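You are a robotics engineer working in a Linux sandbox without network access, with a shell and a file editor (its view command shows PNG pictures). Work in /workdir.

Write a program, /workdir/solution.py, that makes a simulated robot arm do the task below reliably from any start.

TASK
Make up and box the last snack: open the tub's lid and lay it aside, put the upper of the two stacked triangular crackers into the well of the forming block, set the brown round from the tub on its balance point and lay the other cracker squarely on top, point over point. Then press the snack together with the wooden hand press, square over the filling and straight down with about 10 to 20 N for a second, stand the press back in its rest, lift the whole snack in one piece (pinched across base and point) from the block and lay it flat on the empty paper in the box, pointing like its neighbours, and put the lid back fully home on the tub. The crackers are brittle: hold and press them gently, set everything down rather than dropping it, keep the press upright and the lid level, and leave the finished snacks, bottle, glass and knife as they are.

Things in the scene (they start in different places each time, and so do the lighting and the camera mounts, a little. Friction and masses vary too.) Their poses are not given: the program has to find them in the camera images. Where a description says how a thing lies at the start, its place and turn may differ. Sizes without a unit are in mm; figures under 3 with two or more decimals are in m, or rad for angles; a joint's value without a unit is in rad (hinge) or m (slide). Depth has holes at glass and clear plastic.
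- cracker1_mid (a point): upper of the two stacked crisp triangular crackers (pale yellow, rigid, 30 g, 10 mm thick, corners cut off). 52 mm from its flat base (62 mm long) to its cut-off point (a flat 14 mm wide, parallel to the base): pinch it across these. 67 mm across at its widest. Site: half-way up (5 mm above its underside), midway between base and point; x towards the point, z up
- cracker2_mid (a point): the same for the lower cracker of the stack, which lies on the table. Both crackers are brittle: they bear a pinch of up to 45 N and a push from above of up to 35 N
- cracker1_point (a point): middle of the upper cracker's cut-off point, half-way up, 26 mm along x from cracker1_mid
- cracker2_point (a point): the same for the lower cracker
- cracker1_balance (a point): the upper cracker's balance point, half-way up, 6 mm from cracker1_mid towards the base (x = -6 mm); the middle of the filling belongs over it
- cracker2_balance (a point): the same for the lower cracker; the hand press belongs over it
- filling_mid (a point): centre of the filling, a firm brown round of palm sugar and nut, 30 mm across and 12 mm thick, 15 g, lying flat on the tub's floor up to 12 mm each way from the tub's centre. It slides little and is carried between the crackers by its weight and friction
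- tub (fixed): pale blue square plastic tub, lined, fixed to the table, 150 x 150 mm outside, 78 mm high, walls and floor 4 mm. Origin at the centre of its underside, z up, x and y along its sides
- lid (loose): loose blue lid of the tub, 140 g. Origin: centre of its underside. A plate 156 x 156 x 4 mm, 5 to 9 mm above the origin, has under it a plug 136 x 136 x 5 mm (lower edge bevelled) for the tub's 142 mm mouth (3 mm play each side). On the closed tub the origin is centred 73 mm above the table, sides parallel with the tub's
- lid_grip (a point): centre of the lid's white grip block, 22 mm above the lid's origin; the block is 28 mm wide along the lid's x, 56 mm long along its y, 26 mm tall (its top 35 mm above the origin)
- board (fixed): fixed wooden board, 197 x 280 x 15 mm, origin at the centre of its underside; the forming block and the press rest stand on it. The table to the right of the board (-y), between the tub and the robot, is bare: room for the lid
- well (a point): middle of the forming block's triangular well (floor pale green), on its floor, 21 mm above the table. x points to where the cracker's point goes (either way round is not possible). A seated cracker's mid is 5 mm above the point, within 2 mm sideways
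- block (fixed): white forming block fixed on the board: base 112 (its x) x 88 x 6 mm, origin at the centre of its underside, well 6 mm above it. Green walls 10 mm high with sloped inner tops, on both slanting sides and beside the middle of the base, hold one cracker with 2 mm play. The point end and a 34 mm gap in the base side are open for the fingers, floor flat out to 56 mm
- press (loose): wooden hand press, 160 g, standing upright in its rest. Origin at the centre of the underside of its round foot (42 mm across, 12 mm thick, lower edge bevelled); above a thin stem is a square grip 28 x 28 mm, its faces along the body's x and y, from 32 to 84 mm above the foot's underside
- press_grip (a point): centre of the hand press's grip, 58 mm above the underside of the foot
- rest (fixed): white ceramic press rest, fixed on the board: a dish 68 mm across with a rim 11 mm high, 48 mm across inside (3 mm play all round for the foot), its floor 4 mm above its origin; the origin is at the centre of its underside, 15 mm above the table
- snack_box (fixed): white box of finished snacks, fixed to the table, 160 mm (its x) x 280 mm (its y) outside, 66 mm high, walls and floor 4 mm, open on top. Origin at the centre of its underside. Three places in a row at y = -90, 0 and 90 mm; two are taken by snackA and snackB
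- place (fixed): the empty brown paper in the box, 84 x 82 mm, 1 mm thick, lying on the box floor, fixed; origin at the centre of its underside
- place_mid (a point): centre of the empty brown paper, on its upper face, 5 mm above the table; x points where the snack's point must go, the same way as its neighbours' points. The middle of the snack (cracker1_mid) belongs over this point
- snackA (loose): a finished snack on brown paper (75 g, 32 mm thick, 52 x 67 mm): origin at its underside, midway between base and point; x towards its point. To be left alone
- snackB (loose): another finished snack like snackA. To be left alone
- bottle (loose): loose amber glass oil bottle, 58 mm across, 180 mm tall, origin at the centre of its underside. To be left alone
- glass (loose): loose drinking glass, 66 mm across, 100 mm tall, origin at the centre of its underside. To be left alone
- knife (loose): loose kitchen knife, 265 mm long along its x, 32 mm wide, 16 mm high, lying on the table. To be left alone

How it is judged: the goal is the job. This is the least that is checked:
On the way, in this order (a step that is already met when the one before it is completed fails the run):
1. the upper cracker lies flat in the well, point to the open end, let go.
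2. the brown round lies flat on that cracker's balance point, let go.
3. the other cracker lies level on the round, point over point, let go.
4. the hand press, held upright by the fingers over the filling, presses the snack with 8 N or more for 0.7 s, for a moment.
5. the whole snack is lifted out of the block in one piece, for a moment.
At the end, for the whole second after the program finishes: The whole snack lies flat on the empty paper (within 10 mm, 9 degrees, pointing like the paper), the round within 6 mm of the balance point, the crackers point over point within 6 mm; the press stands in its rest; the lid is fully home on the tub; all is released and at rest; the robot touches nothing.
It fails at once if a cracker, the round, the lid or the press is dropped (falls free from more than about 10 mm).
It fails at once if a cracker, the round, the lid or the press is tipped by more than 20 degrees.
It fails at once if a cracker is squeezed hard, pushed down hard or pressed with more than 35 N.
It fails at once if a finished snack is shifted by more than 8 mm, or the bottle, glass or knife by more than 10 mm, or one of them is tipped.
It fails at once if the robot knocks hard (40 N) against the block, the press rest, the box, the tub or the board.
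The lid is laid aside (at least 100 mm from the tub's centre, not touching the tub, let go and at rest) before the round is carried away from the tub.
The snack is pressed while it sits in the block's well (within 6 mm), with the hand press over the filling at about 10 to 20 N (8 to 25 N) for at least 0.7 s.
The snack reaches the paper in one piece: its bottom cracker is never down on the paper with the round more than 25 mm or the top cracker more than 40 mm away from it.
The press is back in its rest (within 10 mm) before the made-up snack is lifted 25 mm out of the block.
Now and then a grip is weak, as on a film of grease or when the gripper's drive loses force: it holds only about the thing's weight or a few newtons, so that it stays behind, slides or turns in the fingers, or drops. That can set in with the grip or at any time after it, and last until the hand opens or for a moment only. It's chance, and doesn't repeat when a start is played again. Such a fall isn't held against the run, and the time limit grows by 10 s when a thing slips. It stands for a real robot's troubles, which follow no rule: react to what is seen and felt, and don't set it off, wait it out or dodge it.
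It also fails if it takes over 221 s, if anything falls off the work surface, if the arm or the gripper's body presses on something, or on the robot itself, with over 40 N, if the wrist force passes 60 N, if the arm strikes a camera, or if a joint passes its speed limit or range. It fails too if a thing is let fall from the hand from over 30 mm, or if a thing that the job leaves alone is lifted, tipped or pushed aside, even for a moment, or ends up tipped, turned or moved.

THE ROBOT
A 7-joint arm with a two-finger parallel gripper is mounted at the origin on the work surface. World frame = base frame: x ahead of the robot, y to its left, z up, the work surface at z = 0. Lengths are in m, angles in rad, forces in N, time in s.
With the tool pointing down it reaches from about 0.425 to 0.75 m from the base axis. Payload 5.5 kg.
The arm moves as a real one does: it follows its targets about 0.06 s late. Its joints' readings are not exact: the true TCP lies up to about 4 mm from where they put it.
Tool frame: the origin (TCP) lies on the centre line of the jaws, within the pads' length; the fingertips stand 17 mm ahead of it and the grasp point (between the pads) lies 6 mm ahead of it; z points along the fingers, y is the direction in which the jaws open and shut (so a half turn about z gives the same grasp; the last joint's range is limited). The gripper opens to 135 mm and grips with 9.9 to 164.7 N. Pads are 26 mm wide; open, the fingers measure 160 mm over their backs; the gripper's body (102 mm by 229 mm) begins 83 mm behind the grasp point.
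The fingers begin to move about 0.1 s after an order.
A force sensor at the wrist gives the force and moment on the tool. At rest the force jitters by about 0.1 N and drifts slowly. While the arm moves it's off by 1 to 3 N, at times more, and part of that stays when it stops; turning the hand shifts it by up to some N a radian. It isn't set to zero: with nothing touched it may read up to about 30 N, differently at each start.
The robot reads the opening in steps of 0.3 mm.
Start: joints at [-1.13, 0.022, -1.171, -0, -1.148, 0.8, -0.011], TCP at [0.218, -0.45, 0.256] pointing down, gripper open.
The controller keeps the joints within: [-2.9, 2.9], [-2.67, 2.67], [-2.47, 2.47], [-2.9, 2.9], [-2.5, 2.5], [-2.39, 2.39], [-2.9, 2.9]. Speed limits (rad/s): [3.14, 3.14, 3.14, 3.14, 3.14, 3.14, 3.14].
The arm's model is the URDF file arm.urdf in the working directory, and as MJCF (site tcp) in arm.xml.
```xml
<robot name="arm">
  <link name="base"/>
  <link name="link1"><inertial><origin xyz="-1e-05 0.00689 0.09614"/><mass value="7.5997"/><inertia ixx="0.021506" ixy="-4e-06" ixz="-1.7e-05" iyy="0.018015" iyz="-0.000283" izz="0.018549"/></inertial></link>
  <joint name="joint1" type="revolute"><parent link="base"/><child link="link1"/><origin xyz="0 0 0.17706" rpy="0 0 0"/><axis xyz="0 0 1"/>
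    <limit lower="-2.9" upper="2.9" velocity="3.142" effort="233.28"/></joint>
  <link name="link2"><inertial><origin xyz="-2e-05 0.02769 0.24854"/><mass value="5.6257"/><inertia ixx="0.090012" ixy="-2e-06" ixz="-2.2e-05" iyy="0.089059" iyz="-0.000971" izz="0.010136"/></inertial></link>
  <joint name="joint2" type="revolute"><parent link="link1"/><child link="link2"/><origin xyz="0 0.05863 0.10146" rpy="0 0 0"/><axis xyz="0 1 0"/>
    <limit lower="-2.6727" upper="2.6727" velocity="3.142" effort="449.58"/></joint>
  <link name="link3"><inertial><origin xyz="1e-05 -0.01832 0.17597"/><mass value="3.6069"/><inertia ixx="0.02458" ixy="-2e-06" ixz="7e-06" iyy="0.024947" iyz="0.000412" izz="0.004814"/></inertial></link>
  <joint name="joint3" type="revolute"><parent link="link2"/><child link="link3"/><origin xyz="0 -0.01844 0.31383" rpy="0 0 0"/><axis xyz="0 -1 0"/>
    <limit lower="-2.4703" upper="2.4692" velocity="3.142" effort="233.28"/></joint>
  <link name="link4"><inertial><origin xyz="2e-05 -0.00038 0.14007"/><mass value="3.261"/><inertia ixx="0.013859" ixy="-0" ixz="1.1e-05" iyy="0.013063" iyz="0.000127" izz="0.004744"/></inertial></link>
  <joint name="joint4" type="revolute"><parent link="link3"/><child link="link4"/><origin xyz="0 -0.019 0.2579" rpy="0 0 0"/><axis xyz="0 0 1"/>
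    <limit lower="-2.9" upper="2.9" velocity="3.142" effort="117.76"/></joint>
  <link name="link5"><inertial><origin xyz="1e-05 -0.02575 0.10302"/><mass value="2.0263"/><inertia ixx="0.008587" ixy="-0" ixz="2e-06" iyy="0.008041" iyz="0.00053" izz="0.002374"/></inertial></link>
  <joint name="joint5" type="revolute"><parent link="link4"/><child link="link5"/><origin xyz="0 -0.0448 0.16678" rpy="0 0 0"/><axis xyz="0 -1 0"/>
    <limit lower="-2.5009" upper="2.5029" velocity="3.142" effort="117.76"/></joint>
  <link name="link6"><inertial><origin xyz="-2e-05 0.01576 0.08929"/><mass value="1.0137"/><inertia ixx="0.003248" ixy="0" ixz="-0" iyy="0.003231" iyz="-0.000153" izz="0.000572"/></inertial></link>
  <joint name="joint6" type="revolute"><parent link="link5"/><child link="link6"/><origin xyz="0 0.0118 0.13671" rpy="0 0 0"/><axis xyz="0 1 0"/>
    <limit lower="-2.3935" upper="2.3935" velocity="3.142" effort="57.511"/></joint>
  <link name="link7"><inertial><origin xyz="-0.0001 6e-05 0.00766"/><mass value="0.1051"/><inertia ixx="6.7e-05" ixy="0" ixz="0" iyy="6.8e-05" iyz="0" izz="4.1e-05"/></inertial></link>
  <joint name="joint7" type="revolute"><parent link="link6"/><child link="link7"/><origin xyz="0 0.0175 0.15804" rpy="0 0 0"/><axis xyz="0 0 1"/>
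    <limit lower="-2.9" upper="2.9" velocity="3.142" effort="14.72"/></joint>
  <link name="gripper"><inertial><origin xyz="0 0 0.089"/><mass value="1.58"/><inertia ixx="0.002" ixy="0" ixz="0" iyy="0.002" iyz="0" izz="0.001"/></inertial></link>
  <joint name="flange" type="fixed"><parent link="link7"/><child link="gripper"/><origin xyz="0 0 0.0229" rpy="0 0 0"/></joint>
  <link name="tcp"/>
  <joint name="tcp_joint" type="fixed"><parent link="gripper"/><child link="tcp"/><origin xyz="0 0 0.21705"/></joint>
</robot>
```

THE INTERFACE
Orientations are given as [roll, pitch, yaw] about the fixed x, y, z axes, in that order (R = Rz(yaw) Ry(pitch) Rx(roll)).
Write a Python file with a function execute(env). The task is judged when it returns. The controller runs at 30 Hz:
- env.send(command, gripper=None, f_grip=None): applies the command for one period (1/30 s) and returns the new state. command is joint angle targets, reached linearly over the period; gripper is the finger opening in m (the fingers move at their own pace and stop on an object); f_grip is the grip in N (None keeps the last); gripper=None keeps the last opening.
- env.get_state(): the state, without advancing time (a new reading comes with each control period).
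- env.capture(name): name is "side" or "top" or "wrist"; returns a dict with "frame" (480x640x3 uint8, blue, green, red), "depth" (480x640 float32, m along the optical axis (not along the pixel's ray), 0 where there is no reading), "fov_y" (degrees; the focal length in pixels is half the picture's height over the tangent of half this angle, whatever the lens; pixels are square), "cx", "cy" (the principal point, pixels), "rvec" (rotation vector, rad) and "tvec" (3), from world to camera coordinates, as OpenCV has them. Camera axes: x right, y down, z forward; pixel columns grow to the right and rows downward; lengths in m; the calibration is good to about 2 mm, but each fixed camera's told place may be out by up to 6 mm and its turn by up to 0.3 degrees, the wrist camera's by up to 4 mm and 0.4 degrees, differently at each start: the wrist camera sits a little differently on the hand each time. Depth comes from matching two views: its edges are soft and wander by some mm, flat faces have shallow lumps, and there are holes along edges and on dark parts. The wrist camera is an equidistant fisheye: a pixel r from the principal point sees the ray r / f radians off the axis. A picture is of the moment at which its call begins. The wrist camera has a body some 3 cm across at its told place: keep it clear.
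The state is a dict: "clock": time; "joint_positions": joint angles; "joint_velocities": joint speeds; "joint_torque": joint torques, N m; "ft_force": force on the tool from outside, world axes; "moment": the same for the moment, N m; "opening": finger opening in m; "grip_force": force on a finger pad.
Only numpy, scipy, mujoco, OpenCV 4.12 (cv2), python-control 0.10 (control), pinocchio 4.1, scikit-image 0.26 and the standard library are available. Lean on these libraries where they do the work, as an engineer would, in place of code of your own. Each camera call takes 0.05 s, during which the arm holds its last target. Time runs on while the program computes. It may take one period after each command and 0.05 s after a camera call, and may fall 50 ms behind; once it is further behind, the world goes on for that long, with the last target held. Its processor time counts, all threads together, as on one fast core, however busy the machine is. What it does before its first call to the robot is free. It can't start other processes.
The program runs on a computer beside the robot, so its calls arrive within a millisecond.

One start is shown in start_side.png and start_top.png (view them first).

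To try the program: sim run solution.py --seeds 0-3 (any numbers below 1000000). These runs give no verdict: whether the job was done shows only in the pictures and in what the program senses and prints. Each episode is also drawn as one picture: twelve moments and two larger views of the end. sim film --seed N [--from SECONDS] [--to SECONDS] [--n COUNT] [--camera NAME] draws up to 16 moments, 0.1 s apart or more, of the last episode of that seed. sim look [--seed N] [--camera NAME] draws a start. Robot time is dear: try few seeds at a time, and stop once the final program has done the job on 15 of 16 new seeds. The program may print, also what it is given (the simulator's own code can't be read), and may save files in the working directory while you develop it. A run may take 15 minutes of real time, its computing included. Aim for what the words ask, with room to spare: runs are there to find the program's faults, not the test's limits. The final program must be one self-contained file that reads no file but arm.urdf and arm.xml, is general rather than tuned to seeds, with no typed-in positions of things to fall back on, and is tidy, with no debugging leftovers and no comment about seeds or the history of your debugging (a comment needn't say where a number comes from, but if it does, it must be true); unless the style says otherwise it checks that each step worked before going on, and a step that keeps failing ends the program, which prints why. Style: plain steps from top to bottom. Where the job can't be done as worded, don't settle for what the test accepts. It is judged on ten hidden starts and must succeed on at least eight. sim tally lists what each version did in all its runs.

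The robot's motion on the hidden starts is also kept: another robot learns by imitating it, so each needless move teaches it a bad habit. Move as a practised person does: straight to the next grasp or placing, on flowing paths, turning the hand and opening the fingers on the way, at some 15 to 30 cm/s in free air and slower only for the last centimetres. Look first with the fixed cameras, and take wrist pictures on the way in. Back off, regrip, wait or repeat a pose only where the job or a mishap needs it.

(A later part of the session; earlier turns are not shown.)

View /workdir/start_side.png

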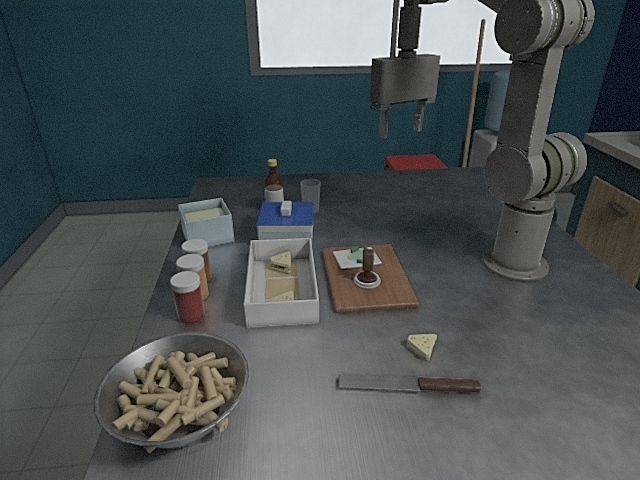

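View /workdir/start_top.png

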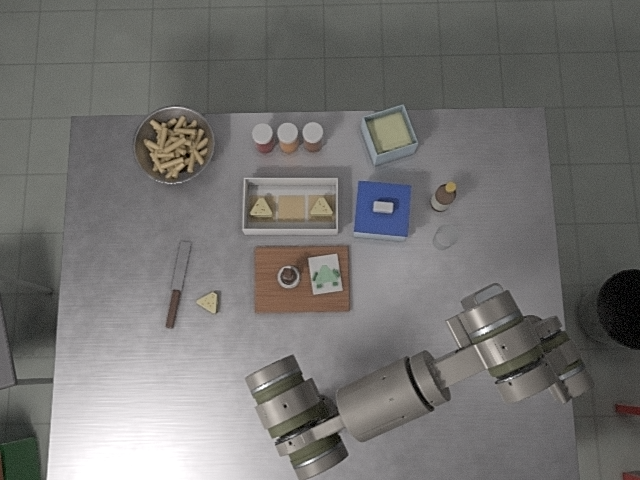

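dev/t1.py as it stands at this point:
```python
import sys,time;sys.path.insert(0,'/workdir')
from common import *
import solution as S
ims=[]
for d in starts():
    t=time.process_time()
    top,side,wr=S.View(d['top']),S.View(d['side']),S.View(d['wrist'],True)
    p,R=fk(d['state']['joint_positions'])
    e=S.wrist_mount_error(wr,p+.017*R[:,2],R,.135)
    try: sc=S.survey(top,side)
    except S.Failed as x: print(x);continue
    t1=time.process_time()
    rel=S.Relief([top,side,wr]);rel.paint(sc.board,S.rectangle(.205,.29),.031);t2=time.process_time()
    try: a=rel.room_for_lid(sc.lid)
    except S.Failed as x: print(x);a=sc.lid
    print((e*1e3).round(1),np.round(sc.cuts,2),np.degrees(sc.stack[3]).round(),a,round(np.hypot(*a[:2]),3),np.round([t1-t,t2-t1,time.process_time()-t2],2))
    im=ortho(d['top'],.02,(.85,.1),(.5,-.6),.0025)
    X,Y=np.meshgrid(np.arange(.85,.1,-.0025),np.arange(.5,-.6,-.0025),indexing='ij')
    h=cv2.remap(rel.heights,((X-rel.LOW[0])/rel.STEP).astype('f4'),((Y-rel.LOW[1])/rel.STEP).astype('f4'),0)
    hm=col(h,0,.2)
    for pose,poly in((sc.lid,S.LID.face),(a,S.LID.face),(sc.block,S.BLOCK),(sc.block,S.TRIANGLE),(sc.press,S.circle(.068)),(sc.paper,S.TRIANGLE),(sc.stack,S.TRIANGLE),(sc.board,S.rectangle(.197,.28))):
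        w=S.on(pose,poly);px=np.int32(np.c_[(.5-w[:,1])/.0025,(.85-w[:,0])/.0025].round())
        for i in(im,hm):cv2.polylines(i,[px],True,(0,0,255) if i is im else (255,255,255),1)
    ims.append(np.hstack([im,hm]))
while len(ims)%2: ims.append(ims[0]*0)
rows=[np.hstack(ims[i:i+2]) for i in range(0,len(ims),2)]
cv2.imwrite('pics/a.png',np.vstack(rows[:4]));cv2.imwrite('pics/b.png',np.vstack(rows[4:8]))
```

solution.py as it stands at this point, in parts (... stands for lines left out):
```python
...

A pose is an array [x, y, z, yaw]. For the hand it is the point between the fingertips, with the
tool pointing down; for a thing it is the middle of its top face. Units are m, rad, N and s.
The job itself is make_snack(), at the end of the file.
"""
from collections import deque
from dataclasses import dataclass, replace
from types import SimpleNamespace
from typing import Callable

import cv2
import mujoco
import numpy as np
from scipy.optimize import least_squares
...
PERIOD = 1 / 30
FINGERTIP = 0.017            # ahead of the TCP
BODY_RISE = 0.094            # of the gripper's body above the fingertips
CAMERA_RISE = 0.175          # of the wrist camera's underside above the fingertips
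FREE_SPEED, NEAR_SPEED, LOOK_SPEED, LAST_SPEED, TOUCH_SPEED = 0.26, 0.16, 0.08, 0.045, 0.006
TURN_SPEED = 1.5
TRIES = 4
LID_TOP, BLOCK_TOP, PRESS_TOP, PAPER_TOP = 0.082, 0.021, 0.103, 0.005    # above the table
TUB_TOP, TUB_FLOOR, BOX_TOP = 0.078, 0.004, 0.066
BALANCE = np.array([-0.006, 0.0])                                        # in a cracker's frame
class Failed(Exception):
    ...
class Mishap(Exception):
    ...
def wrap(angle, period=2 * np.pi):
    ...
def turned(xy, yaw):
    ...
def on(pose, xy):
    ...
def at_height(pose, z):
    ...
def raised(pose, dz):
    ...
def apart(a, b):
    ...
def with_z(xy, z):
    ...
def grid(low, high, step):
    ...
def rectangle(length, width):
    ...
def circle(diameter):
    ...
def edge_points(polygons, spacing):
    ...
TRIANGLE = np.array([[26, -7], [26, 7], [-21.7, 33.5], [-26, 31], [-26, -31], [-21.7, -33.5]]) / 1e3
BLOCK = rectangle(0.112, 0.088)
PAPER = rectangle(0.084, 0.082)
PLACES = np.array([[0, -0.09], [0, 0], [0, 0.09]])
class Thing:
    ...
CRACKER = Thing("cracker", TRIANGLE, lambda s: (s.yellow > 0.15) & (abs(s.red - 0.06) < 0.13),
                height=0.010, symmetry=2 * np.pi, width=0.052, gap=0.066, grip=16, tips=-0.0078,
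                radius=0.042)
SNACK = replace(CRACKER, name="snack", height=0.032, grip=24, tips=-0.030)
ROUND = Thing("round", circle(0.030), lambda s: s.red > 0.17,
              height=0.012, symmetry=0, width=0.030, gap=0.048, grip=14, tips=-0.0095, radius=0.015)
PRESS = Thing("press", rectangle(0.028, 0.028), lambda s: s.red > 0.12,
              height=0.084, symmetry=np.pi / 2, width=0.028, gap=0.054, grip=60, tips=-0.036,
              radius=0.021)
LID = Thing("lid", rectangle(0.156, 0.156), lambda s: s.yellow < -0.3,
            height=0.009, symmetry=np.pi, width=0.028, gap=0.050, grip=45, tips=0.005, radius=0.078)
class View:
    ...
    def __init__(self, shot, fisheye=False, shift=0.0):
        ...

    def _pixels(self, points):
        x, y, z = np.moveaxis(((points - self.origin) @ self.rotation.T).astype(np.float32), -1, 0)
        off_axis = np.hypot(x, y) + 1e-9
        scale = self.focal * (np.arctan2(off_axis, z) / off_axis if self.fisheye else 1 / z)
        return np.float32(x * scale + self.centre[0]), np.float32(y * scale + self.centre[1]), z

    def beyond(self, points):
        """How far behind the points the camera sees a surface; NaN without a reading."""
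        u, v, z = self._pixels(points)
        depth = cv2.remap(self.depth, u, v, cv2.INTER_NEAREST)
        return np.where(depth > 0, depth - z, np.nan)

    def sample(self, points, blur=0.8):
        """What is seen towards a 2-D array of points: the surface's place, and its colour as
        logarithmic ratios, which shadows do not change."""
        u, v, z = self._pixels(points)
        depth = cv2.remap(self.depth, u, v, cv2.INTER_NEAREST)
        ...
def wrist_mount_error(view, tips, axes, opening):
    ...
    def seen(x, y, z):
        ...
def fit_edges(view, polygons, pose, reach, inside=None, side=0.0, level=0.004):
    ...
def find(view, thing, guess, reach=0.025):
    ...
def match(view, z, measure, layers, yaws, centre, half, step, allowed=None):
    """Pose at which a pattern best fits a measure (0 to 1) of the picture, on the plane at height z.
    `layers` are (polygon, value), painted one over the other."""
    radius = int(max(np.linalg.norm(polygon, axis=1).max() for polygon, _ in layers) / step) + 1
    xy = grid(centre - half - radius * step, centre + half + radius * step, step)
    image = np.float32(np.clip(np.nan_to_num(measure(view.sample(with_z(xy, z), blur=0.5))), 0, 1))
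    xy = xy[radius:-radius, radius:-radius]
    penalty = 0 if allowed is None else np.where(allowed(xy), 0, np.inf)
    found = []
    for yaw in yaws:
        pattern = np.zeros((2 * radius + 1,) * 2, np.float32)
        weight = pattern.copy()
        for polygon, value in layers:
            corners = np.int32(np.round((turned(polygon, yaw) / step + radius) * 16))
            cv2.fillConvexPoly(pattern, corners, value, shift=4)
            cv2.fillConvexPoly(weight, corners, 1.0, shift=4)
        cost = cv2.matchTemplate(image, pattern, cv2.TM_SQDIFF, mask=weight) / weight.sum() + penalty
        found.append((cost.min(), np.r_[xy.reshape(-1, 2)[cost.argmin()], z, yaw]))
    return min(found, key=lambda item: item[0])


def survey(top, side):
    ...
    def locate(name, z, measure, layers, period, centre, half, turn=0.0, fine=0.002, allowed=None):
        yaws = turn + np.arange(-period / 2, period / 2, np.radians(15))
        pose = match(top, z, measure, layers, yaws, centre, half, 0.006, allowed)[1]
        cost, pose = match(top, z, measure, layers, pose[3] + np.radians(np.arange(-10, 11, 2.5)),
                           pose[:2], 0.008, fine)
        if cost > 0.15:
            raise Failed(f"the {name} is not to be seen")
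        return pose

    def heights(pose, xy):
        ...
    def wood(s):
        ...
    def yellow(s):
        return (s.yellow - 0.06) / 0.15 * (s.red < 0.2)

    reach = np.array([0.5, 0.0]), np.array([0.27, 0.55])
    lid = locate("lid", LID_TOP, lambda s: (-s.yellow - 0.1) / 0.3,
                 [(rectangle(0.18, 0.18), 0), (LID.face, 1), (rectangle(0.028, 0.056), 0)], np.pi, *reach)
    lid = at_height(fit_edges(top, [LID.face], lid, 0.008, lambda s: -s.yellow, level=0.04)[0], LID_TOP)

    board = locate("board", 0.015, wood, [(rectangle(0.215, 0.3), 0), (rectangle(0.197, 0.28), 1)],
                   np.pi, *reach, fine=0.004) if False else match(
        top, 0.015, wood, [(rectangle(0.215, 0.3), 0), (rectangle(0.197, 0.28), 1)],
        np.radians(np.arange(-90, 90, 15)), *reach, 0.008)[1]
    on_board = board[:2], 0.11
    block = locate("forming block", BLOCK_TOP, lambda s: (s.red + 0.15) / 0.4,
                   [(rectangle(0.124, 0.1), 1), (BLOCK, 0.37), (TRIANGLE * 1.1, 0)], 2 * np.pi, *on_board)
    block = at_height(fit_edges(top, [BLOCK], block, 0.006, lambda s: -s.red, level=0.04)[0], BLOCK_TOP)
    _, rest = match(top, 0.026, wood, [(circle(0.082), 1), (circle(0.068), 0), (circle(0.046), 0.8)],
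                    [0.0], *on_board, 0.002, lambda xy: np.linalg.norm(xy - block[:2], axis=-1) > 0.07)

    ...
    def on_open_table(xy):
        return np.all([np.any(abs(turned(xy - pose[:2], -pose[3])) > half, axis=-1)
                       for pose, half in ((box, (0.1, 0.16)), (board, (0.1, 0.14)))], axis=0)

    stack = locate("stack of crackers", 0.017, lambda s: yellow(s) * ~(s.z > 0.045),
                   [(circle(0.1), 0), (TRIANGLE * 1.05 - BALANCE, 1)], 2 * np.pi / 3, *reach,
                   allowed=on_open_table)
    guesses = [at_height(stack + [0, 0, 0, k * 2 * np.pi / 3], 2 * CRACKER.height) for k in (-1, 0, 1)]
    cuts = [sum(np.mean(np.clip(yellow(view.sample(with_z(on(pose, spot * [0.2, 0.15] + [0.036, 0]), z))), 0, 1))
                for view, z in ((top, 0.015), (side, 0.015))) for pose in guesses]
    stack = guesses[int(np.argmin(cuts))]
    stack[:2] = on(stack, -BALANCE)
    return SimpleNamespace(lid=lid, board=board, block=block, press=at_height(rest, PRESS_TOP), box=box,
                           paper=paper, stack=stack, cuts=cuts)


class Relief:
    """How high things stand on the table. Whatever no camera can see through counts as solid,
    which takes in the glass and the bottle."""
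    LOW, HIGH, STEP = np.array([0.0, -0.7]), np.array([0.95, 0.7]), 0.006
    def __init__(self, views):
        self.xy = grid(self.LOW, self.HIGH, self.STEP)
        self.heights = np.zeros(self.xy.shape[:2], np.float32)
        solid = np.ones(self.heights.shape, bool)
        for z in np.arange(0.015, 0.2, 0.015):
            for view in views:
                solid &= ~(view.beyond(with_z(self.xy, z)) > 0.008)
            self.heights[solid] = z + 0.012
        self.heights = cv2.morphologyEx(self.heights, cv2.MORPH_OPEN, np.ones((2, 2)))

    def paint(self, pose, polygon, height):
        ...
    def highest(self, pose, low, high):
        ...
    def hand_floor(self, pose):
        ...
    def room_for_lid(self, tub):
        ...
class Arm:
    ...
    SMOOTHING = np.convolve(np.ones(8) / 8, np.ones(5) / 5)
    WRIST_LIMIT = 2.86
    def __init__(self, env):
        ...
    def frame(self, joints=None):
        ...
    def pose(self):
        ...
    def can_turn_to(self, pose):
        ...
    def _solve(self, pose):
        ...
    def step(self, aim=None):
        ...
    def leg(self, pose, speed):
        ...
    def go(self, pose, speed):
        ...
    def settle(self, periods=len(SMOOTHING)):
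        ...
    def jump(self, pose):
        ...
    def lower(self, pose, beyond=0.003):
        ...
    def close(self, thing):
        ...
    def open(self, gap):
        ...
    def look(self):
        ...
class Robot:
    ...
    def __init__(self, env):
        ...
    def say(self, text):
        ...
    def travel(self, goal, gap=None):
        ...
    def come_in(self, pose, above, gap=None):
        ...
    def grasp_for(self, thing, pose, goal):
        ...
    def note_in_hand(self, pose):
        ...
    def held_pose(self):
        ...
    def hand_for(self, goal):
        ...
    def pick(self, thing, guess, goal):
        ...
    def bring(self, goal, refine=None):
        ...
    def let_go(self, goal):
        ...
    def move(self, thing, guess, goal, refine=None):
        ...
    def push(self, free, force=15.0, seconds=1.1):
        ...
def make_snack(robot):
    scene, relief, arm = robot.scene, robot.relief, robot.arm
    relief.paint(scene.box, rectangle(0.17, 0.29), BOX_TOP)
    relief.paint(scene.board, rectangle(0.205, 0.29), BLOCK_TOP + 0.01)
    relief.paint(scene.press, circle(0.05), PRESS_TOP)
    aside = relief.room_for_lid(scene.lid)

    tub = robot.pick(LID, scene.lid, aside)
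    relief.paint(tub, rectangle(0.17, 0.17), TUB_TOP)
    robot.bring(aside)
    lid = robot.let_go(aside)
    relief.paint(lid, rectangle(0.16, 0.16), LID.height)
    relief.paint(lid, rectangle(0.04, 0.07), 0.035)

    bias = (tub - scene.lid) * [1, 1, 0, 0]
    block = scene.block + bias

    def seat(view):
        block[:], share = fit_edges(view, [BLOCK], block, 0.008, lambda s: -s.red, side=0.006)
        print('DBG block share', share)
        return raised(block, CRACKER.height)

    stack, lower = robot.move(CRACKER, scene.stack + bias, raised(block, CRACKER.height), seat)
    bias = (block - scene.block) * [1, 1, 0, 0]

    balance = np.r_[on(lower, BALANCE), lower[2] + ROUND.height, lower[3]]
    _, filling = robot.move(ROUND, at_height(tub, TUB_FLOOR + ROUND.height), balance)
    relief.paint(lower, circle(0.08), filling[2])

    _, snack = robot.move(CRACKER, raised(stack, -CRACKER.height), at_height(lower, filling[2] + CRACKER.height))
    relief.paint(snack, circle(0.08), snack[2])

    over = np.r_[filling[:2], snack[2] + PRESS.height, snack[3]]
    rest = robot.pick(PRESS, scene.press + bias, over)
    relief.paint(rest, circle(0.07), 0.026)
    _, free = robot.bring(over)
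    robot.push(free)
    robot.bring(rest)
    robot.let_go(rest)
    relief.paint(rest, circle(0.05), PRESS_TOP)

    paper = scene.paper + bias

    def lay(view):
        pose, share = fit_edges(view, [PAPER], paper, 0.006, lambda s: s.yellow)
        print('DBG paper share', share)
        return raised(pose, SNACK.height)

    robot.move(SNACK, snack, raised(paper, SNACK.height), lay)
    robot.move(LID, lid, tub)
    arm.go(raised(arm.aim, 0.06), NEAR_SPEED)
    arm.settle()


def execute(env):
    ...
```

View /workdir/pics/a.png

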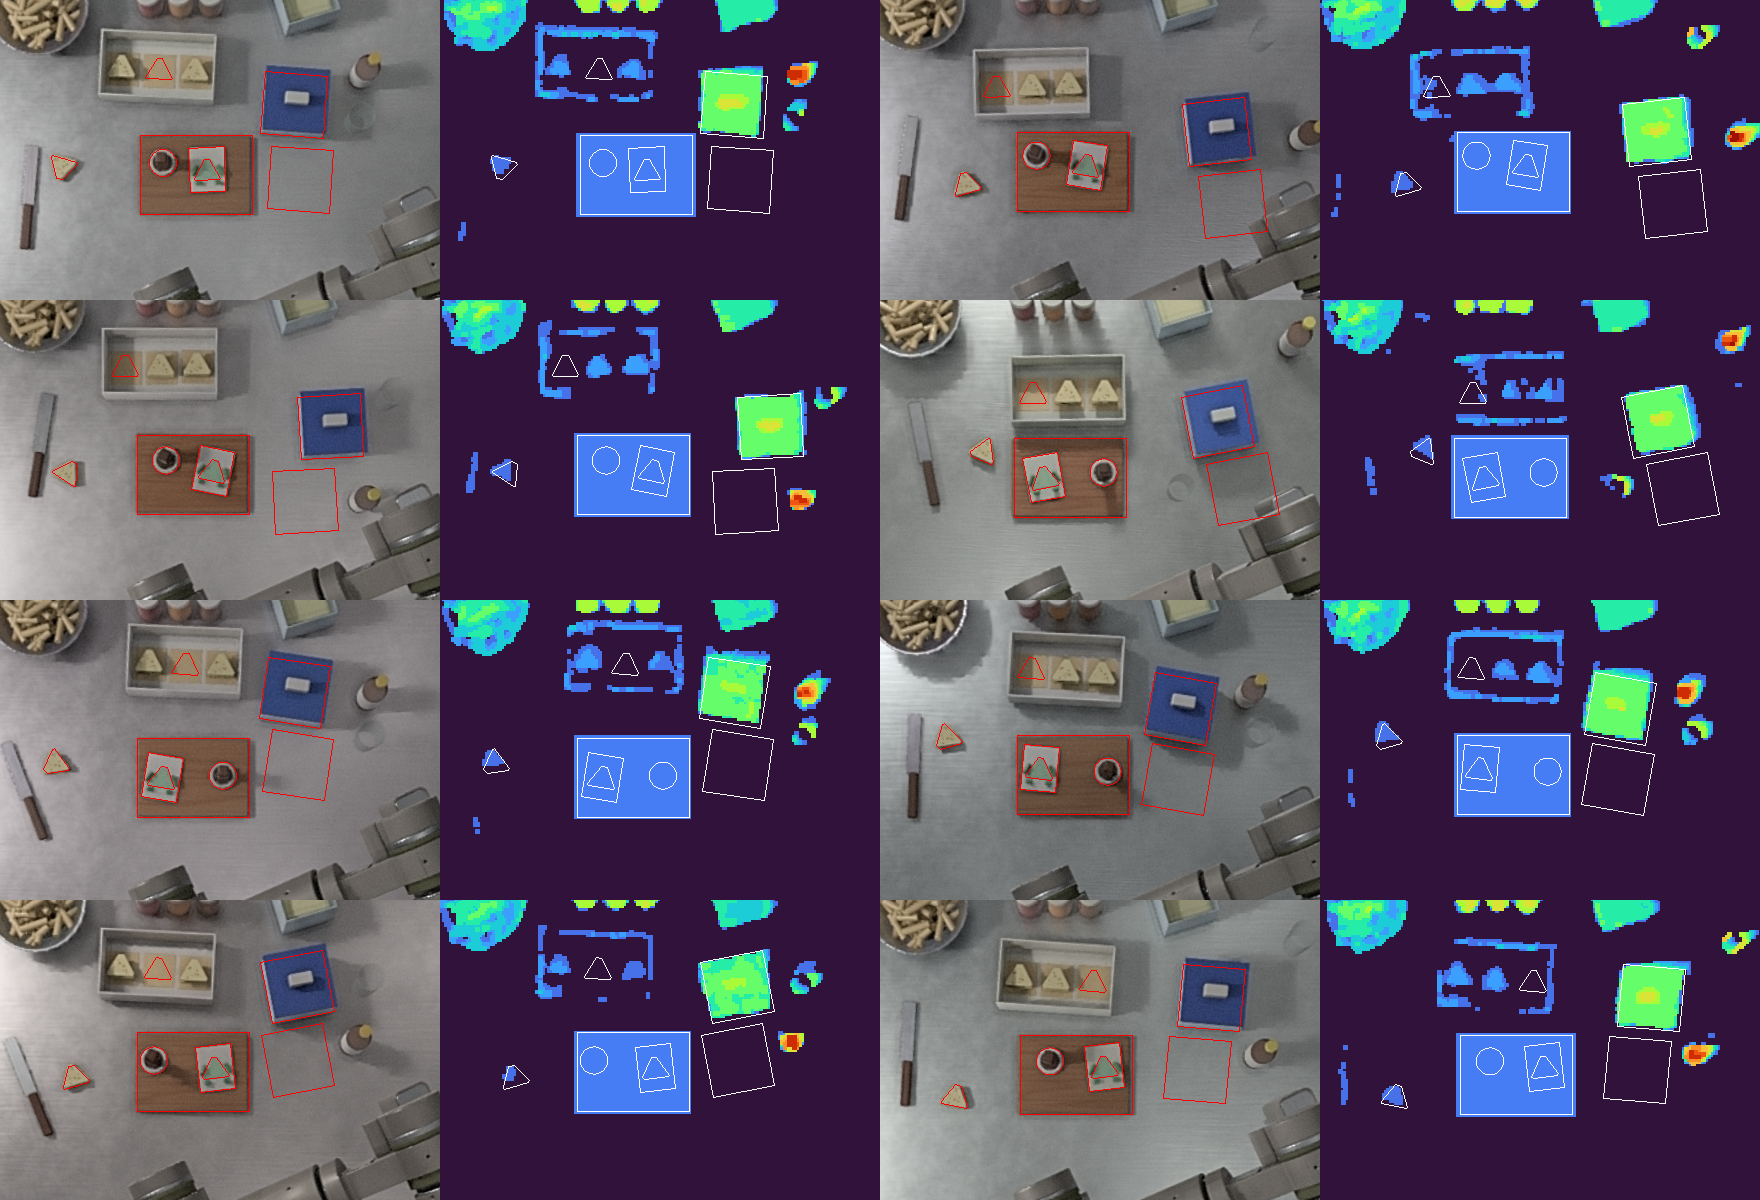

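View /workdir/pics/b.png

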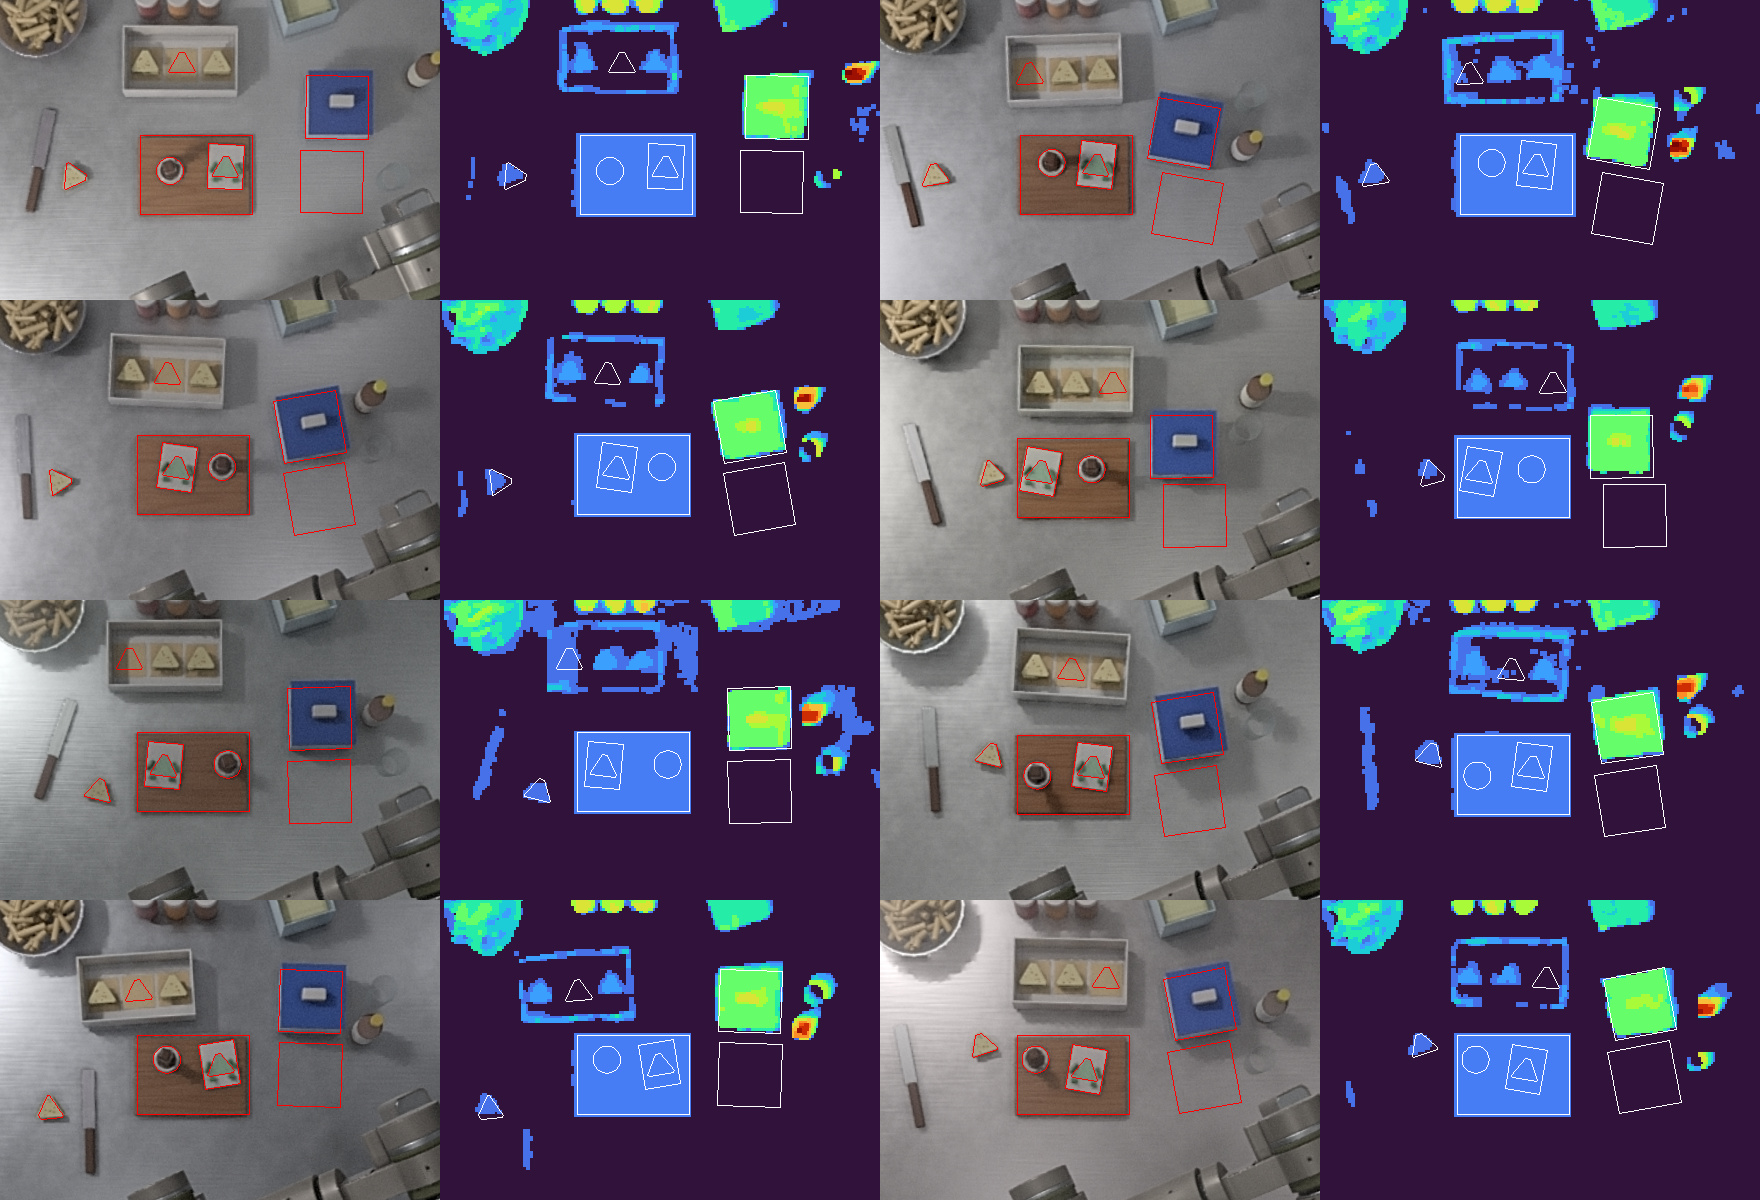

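```bash
cd /workdir; python - <<'E'
s=open('solution.py').read()
a=s.index('    guesses = [at_height(stack');b=s.index('    return SimpleNamespace(lid=lid')
s=s[:a]+'''
    def silhouette(view, yaw):
        """How well the whole stack, pointing this way, fits what a camera sees."""
        z = 2 * CRACKER.height
        foot = turned((view.origin[:2] - stack[:2]) * z / view.origin[2], -yaw)
        outline = cv2.convexHull(np.float32(np.vstack([TRIANGLE, TRIANGLE + foot])))[:, 0]
        return match(view, z, lambda s: (s.yellow - 0.03) / 0.17, [(circle(0.1) + foot / 2, 0), (outline, 1)],
                     yaw + np.radians([-4, 0, 4]), on(np.r_[stack[:3], yaw], -BALANCE), 0.015, 0.0015)

    # The three corners look much alike from afar; the wrist camera has the last word.
    options = [[silhouette(view, stack[3] + k * 2 * np.pi / 3) for view in (top, side)] for k in (-1, 0, 1)]
    stack = min(options, key=lambda fits: fits[0][0] + fits[1][0])[0][1]
    cuts = [[f[0]*100 for f in o] for o in options]
'''+s[b:]
a=s.index('    board = locate(');b=s.index('    on_board =')
s=s[:a]+'''    board = locate("board", 0.015, wood, [(rectangle(0.215, 0.3), 0), (rectangle(0.197, 0.28), 1)],
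                   np.pi, *reach, fine=0.004)
'''+s[b:]
s=s.replace('''    def beyond(self, points):
        """How far behind the points the camera sees a surface; NaN without a reading."""
        u, v, z = self._pixels(points)
        depth = cv2.remap(self.depth, u, v, cv2.INTER_NEAREST)
        return np.where(depth > 0, depth - z, np.nan)
''','''    @cached_property
    def opaque_depth(self):
        """The depth, with the holes that glass leaves filled out to the whole vessel."""
        glass = cv2.morphologyEx(np.uint8(self.depth == 0), cv2.MORPH_OPEN, np.ones((4, 4)))
        glass = cv2.dilate(cv2.morphologyEx(glass, cv2.MORPH_CLOSE, np.ones((15, 15))), np.ones((3, 3)))
        return np.where(glass, np.float32(0), self.depth)

    def sees_past(self, points):
        u, v, z = self._pixels(points)
        return cv2.remap(self.opaque_depth, u, v, cv2.INTER_NEAREST) > abs(z) + 0.008
''').replace("solid &= ~(view.beyond(with_z(self.xy, z)) > 0.008)","solid &= ~view.sees_past(with_z(self.xy, z))").replace("from types","from functools import cached_property\nfrom types")
s=s.replace("    aside = relief.room","    relief.paint(scene.lid, rectangle(0.16, 0.16), LID_TOP)\n    aside = relief.room")
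s=s.replace("yaws, centre, half, 0.006, allowed)","yaws, centre, half, 0.008, allowed)").replace("pose[:2], 0.008, fine)","pose[:2], 0.01, fine)")
s=s.replace('''        cost = cv2.matchTemplate(image, pattern, cv2.TM_SQDIFF, mask=weight) / weight.sum() + penalty
''','''        cost = penalty + (cv2.matchTemplate(image ** 2, weight, cv2.TM_CCORR) + np.sum(pattern ** 2)
                          - 2 * cv2.matchTemplate(image, pattern, cv2.TM_CCORR)) / weight.sum()
''')
open('solution.py','w').write(s)
E
sed -i 's/;t2=time/;rel.paint(sc.lid,S.rectangle(.16,.16),.082);t2=time/; s/np.round(sc.cuts,2)/np.round(sc.cuts,1).tolist()/' dev/t1.py; python dev/t1.py
```

View /workdir/pics/a.png

```text
the board is not to be seen
the board is not to be seen
the board is not to be seen
the board is not to be seen
the board is not to be seen
the board is not to be seen
the board is not to be seen
the board is not to be seen
the board is not to be seen
the board is not to be seen
the board is not to be seen
the board is not to be seen
the board is not to be seen
the board is not to be seen
the board is not to be seen
the board is not to be seen
Traceback (most recent call last):
  File "/workdir/dev/t1.py", line 27, in <module>
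    cv2.imwrite('pics/a.png',np.vstack(rows[:4]));cv2.imwrite('pics/b.png',np.vstack(rows[4:8]))
                             ~~~~~~~~~^^^^^^^^^^
ValueError: need at least one array to concatenate
```

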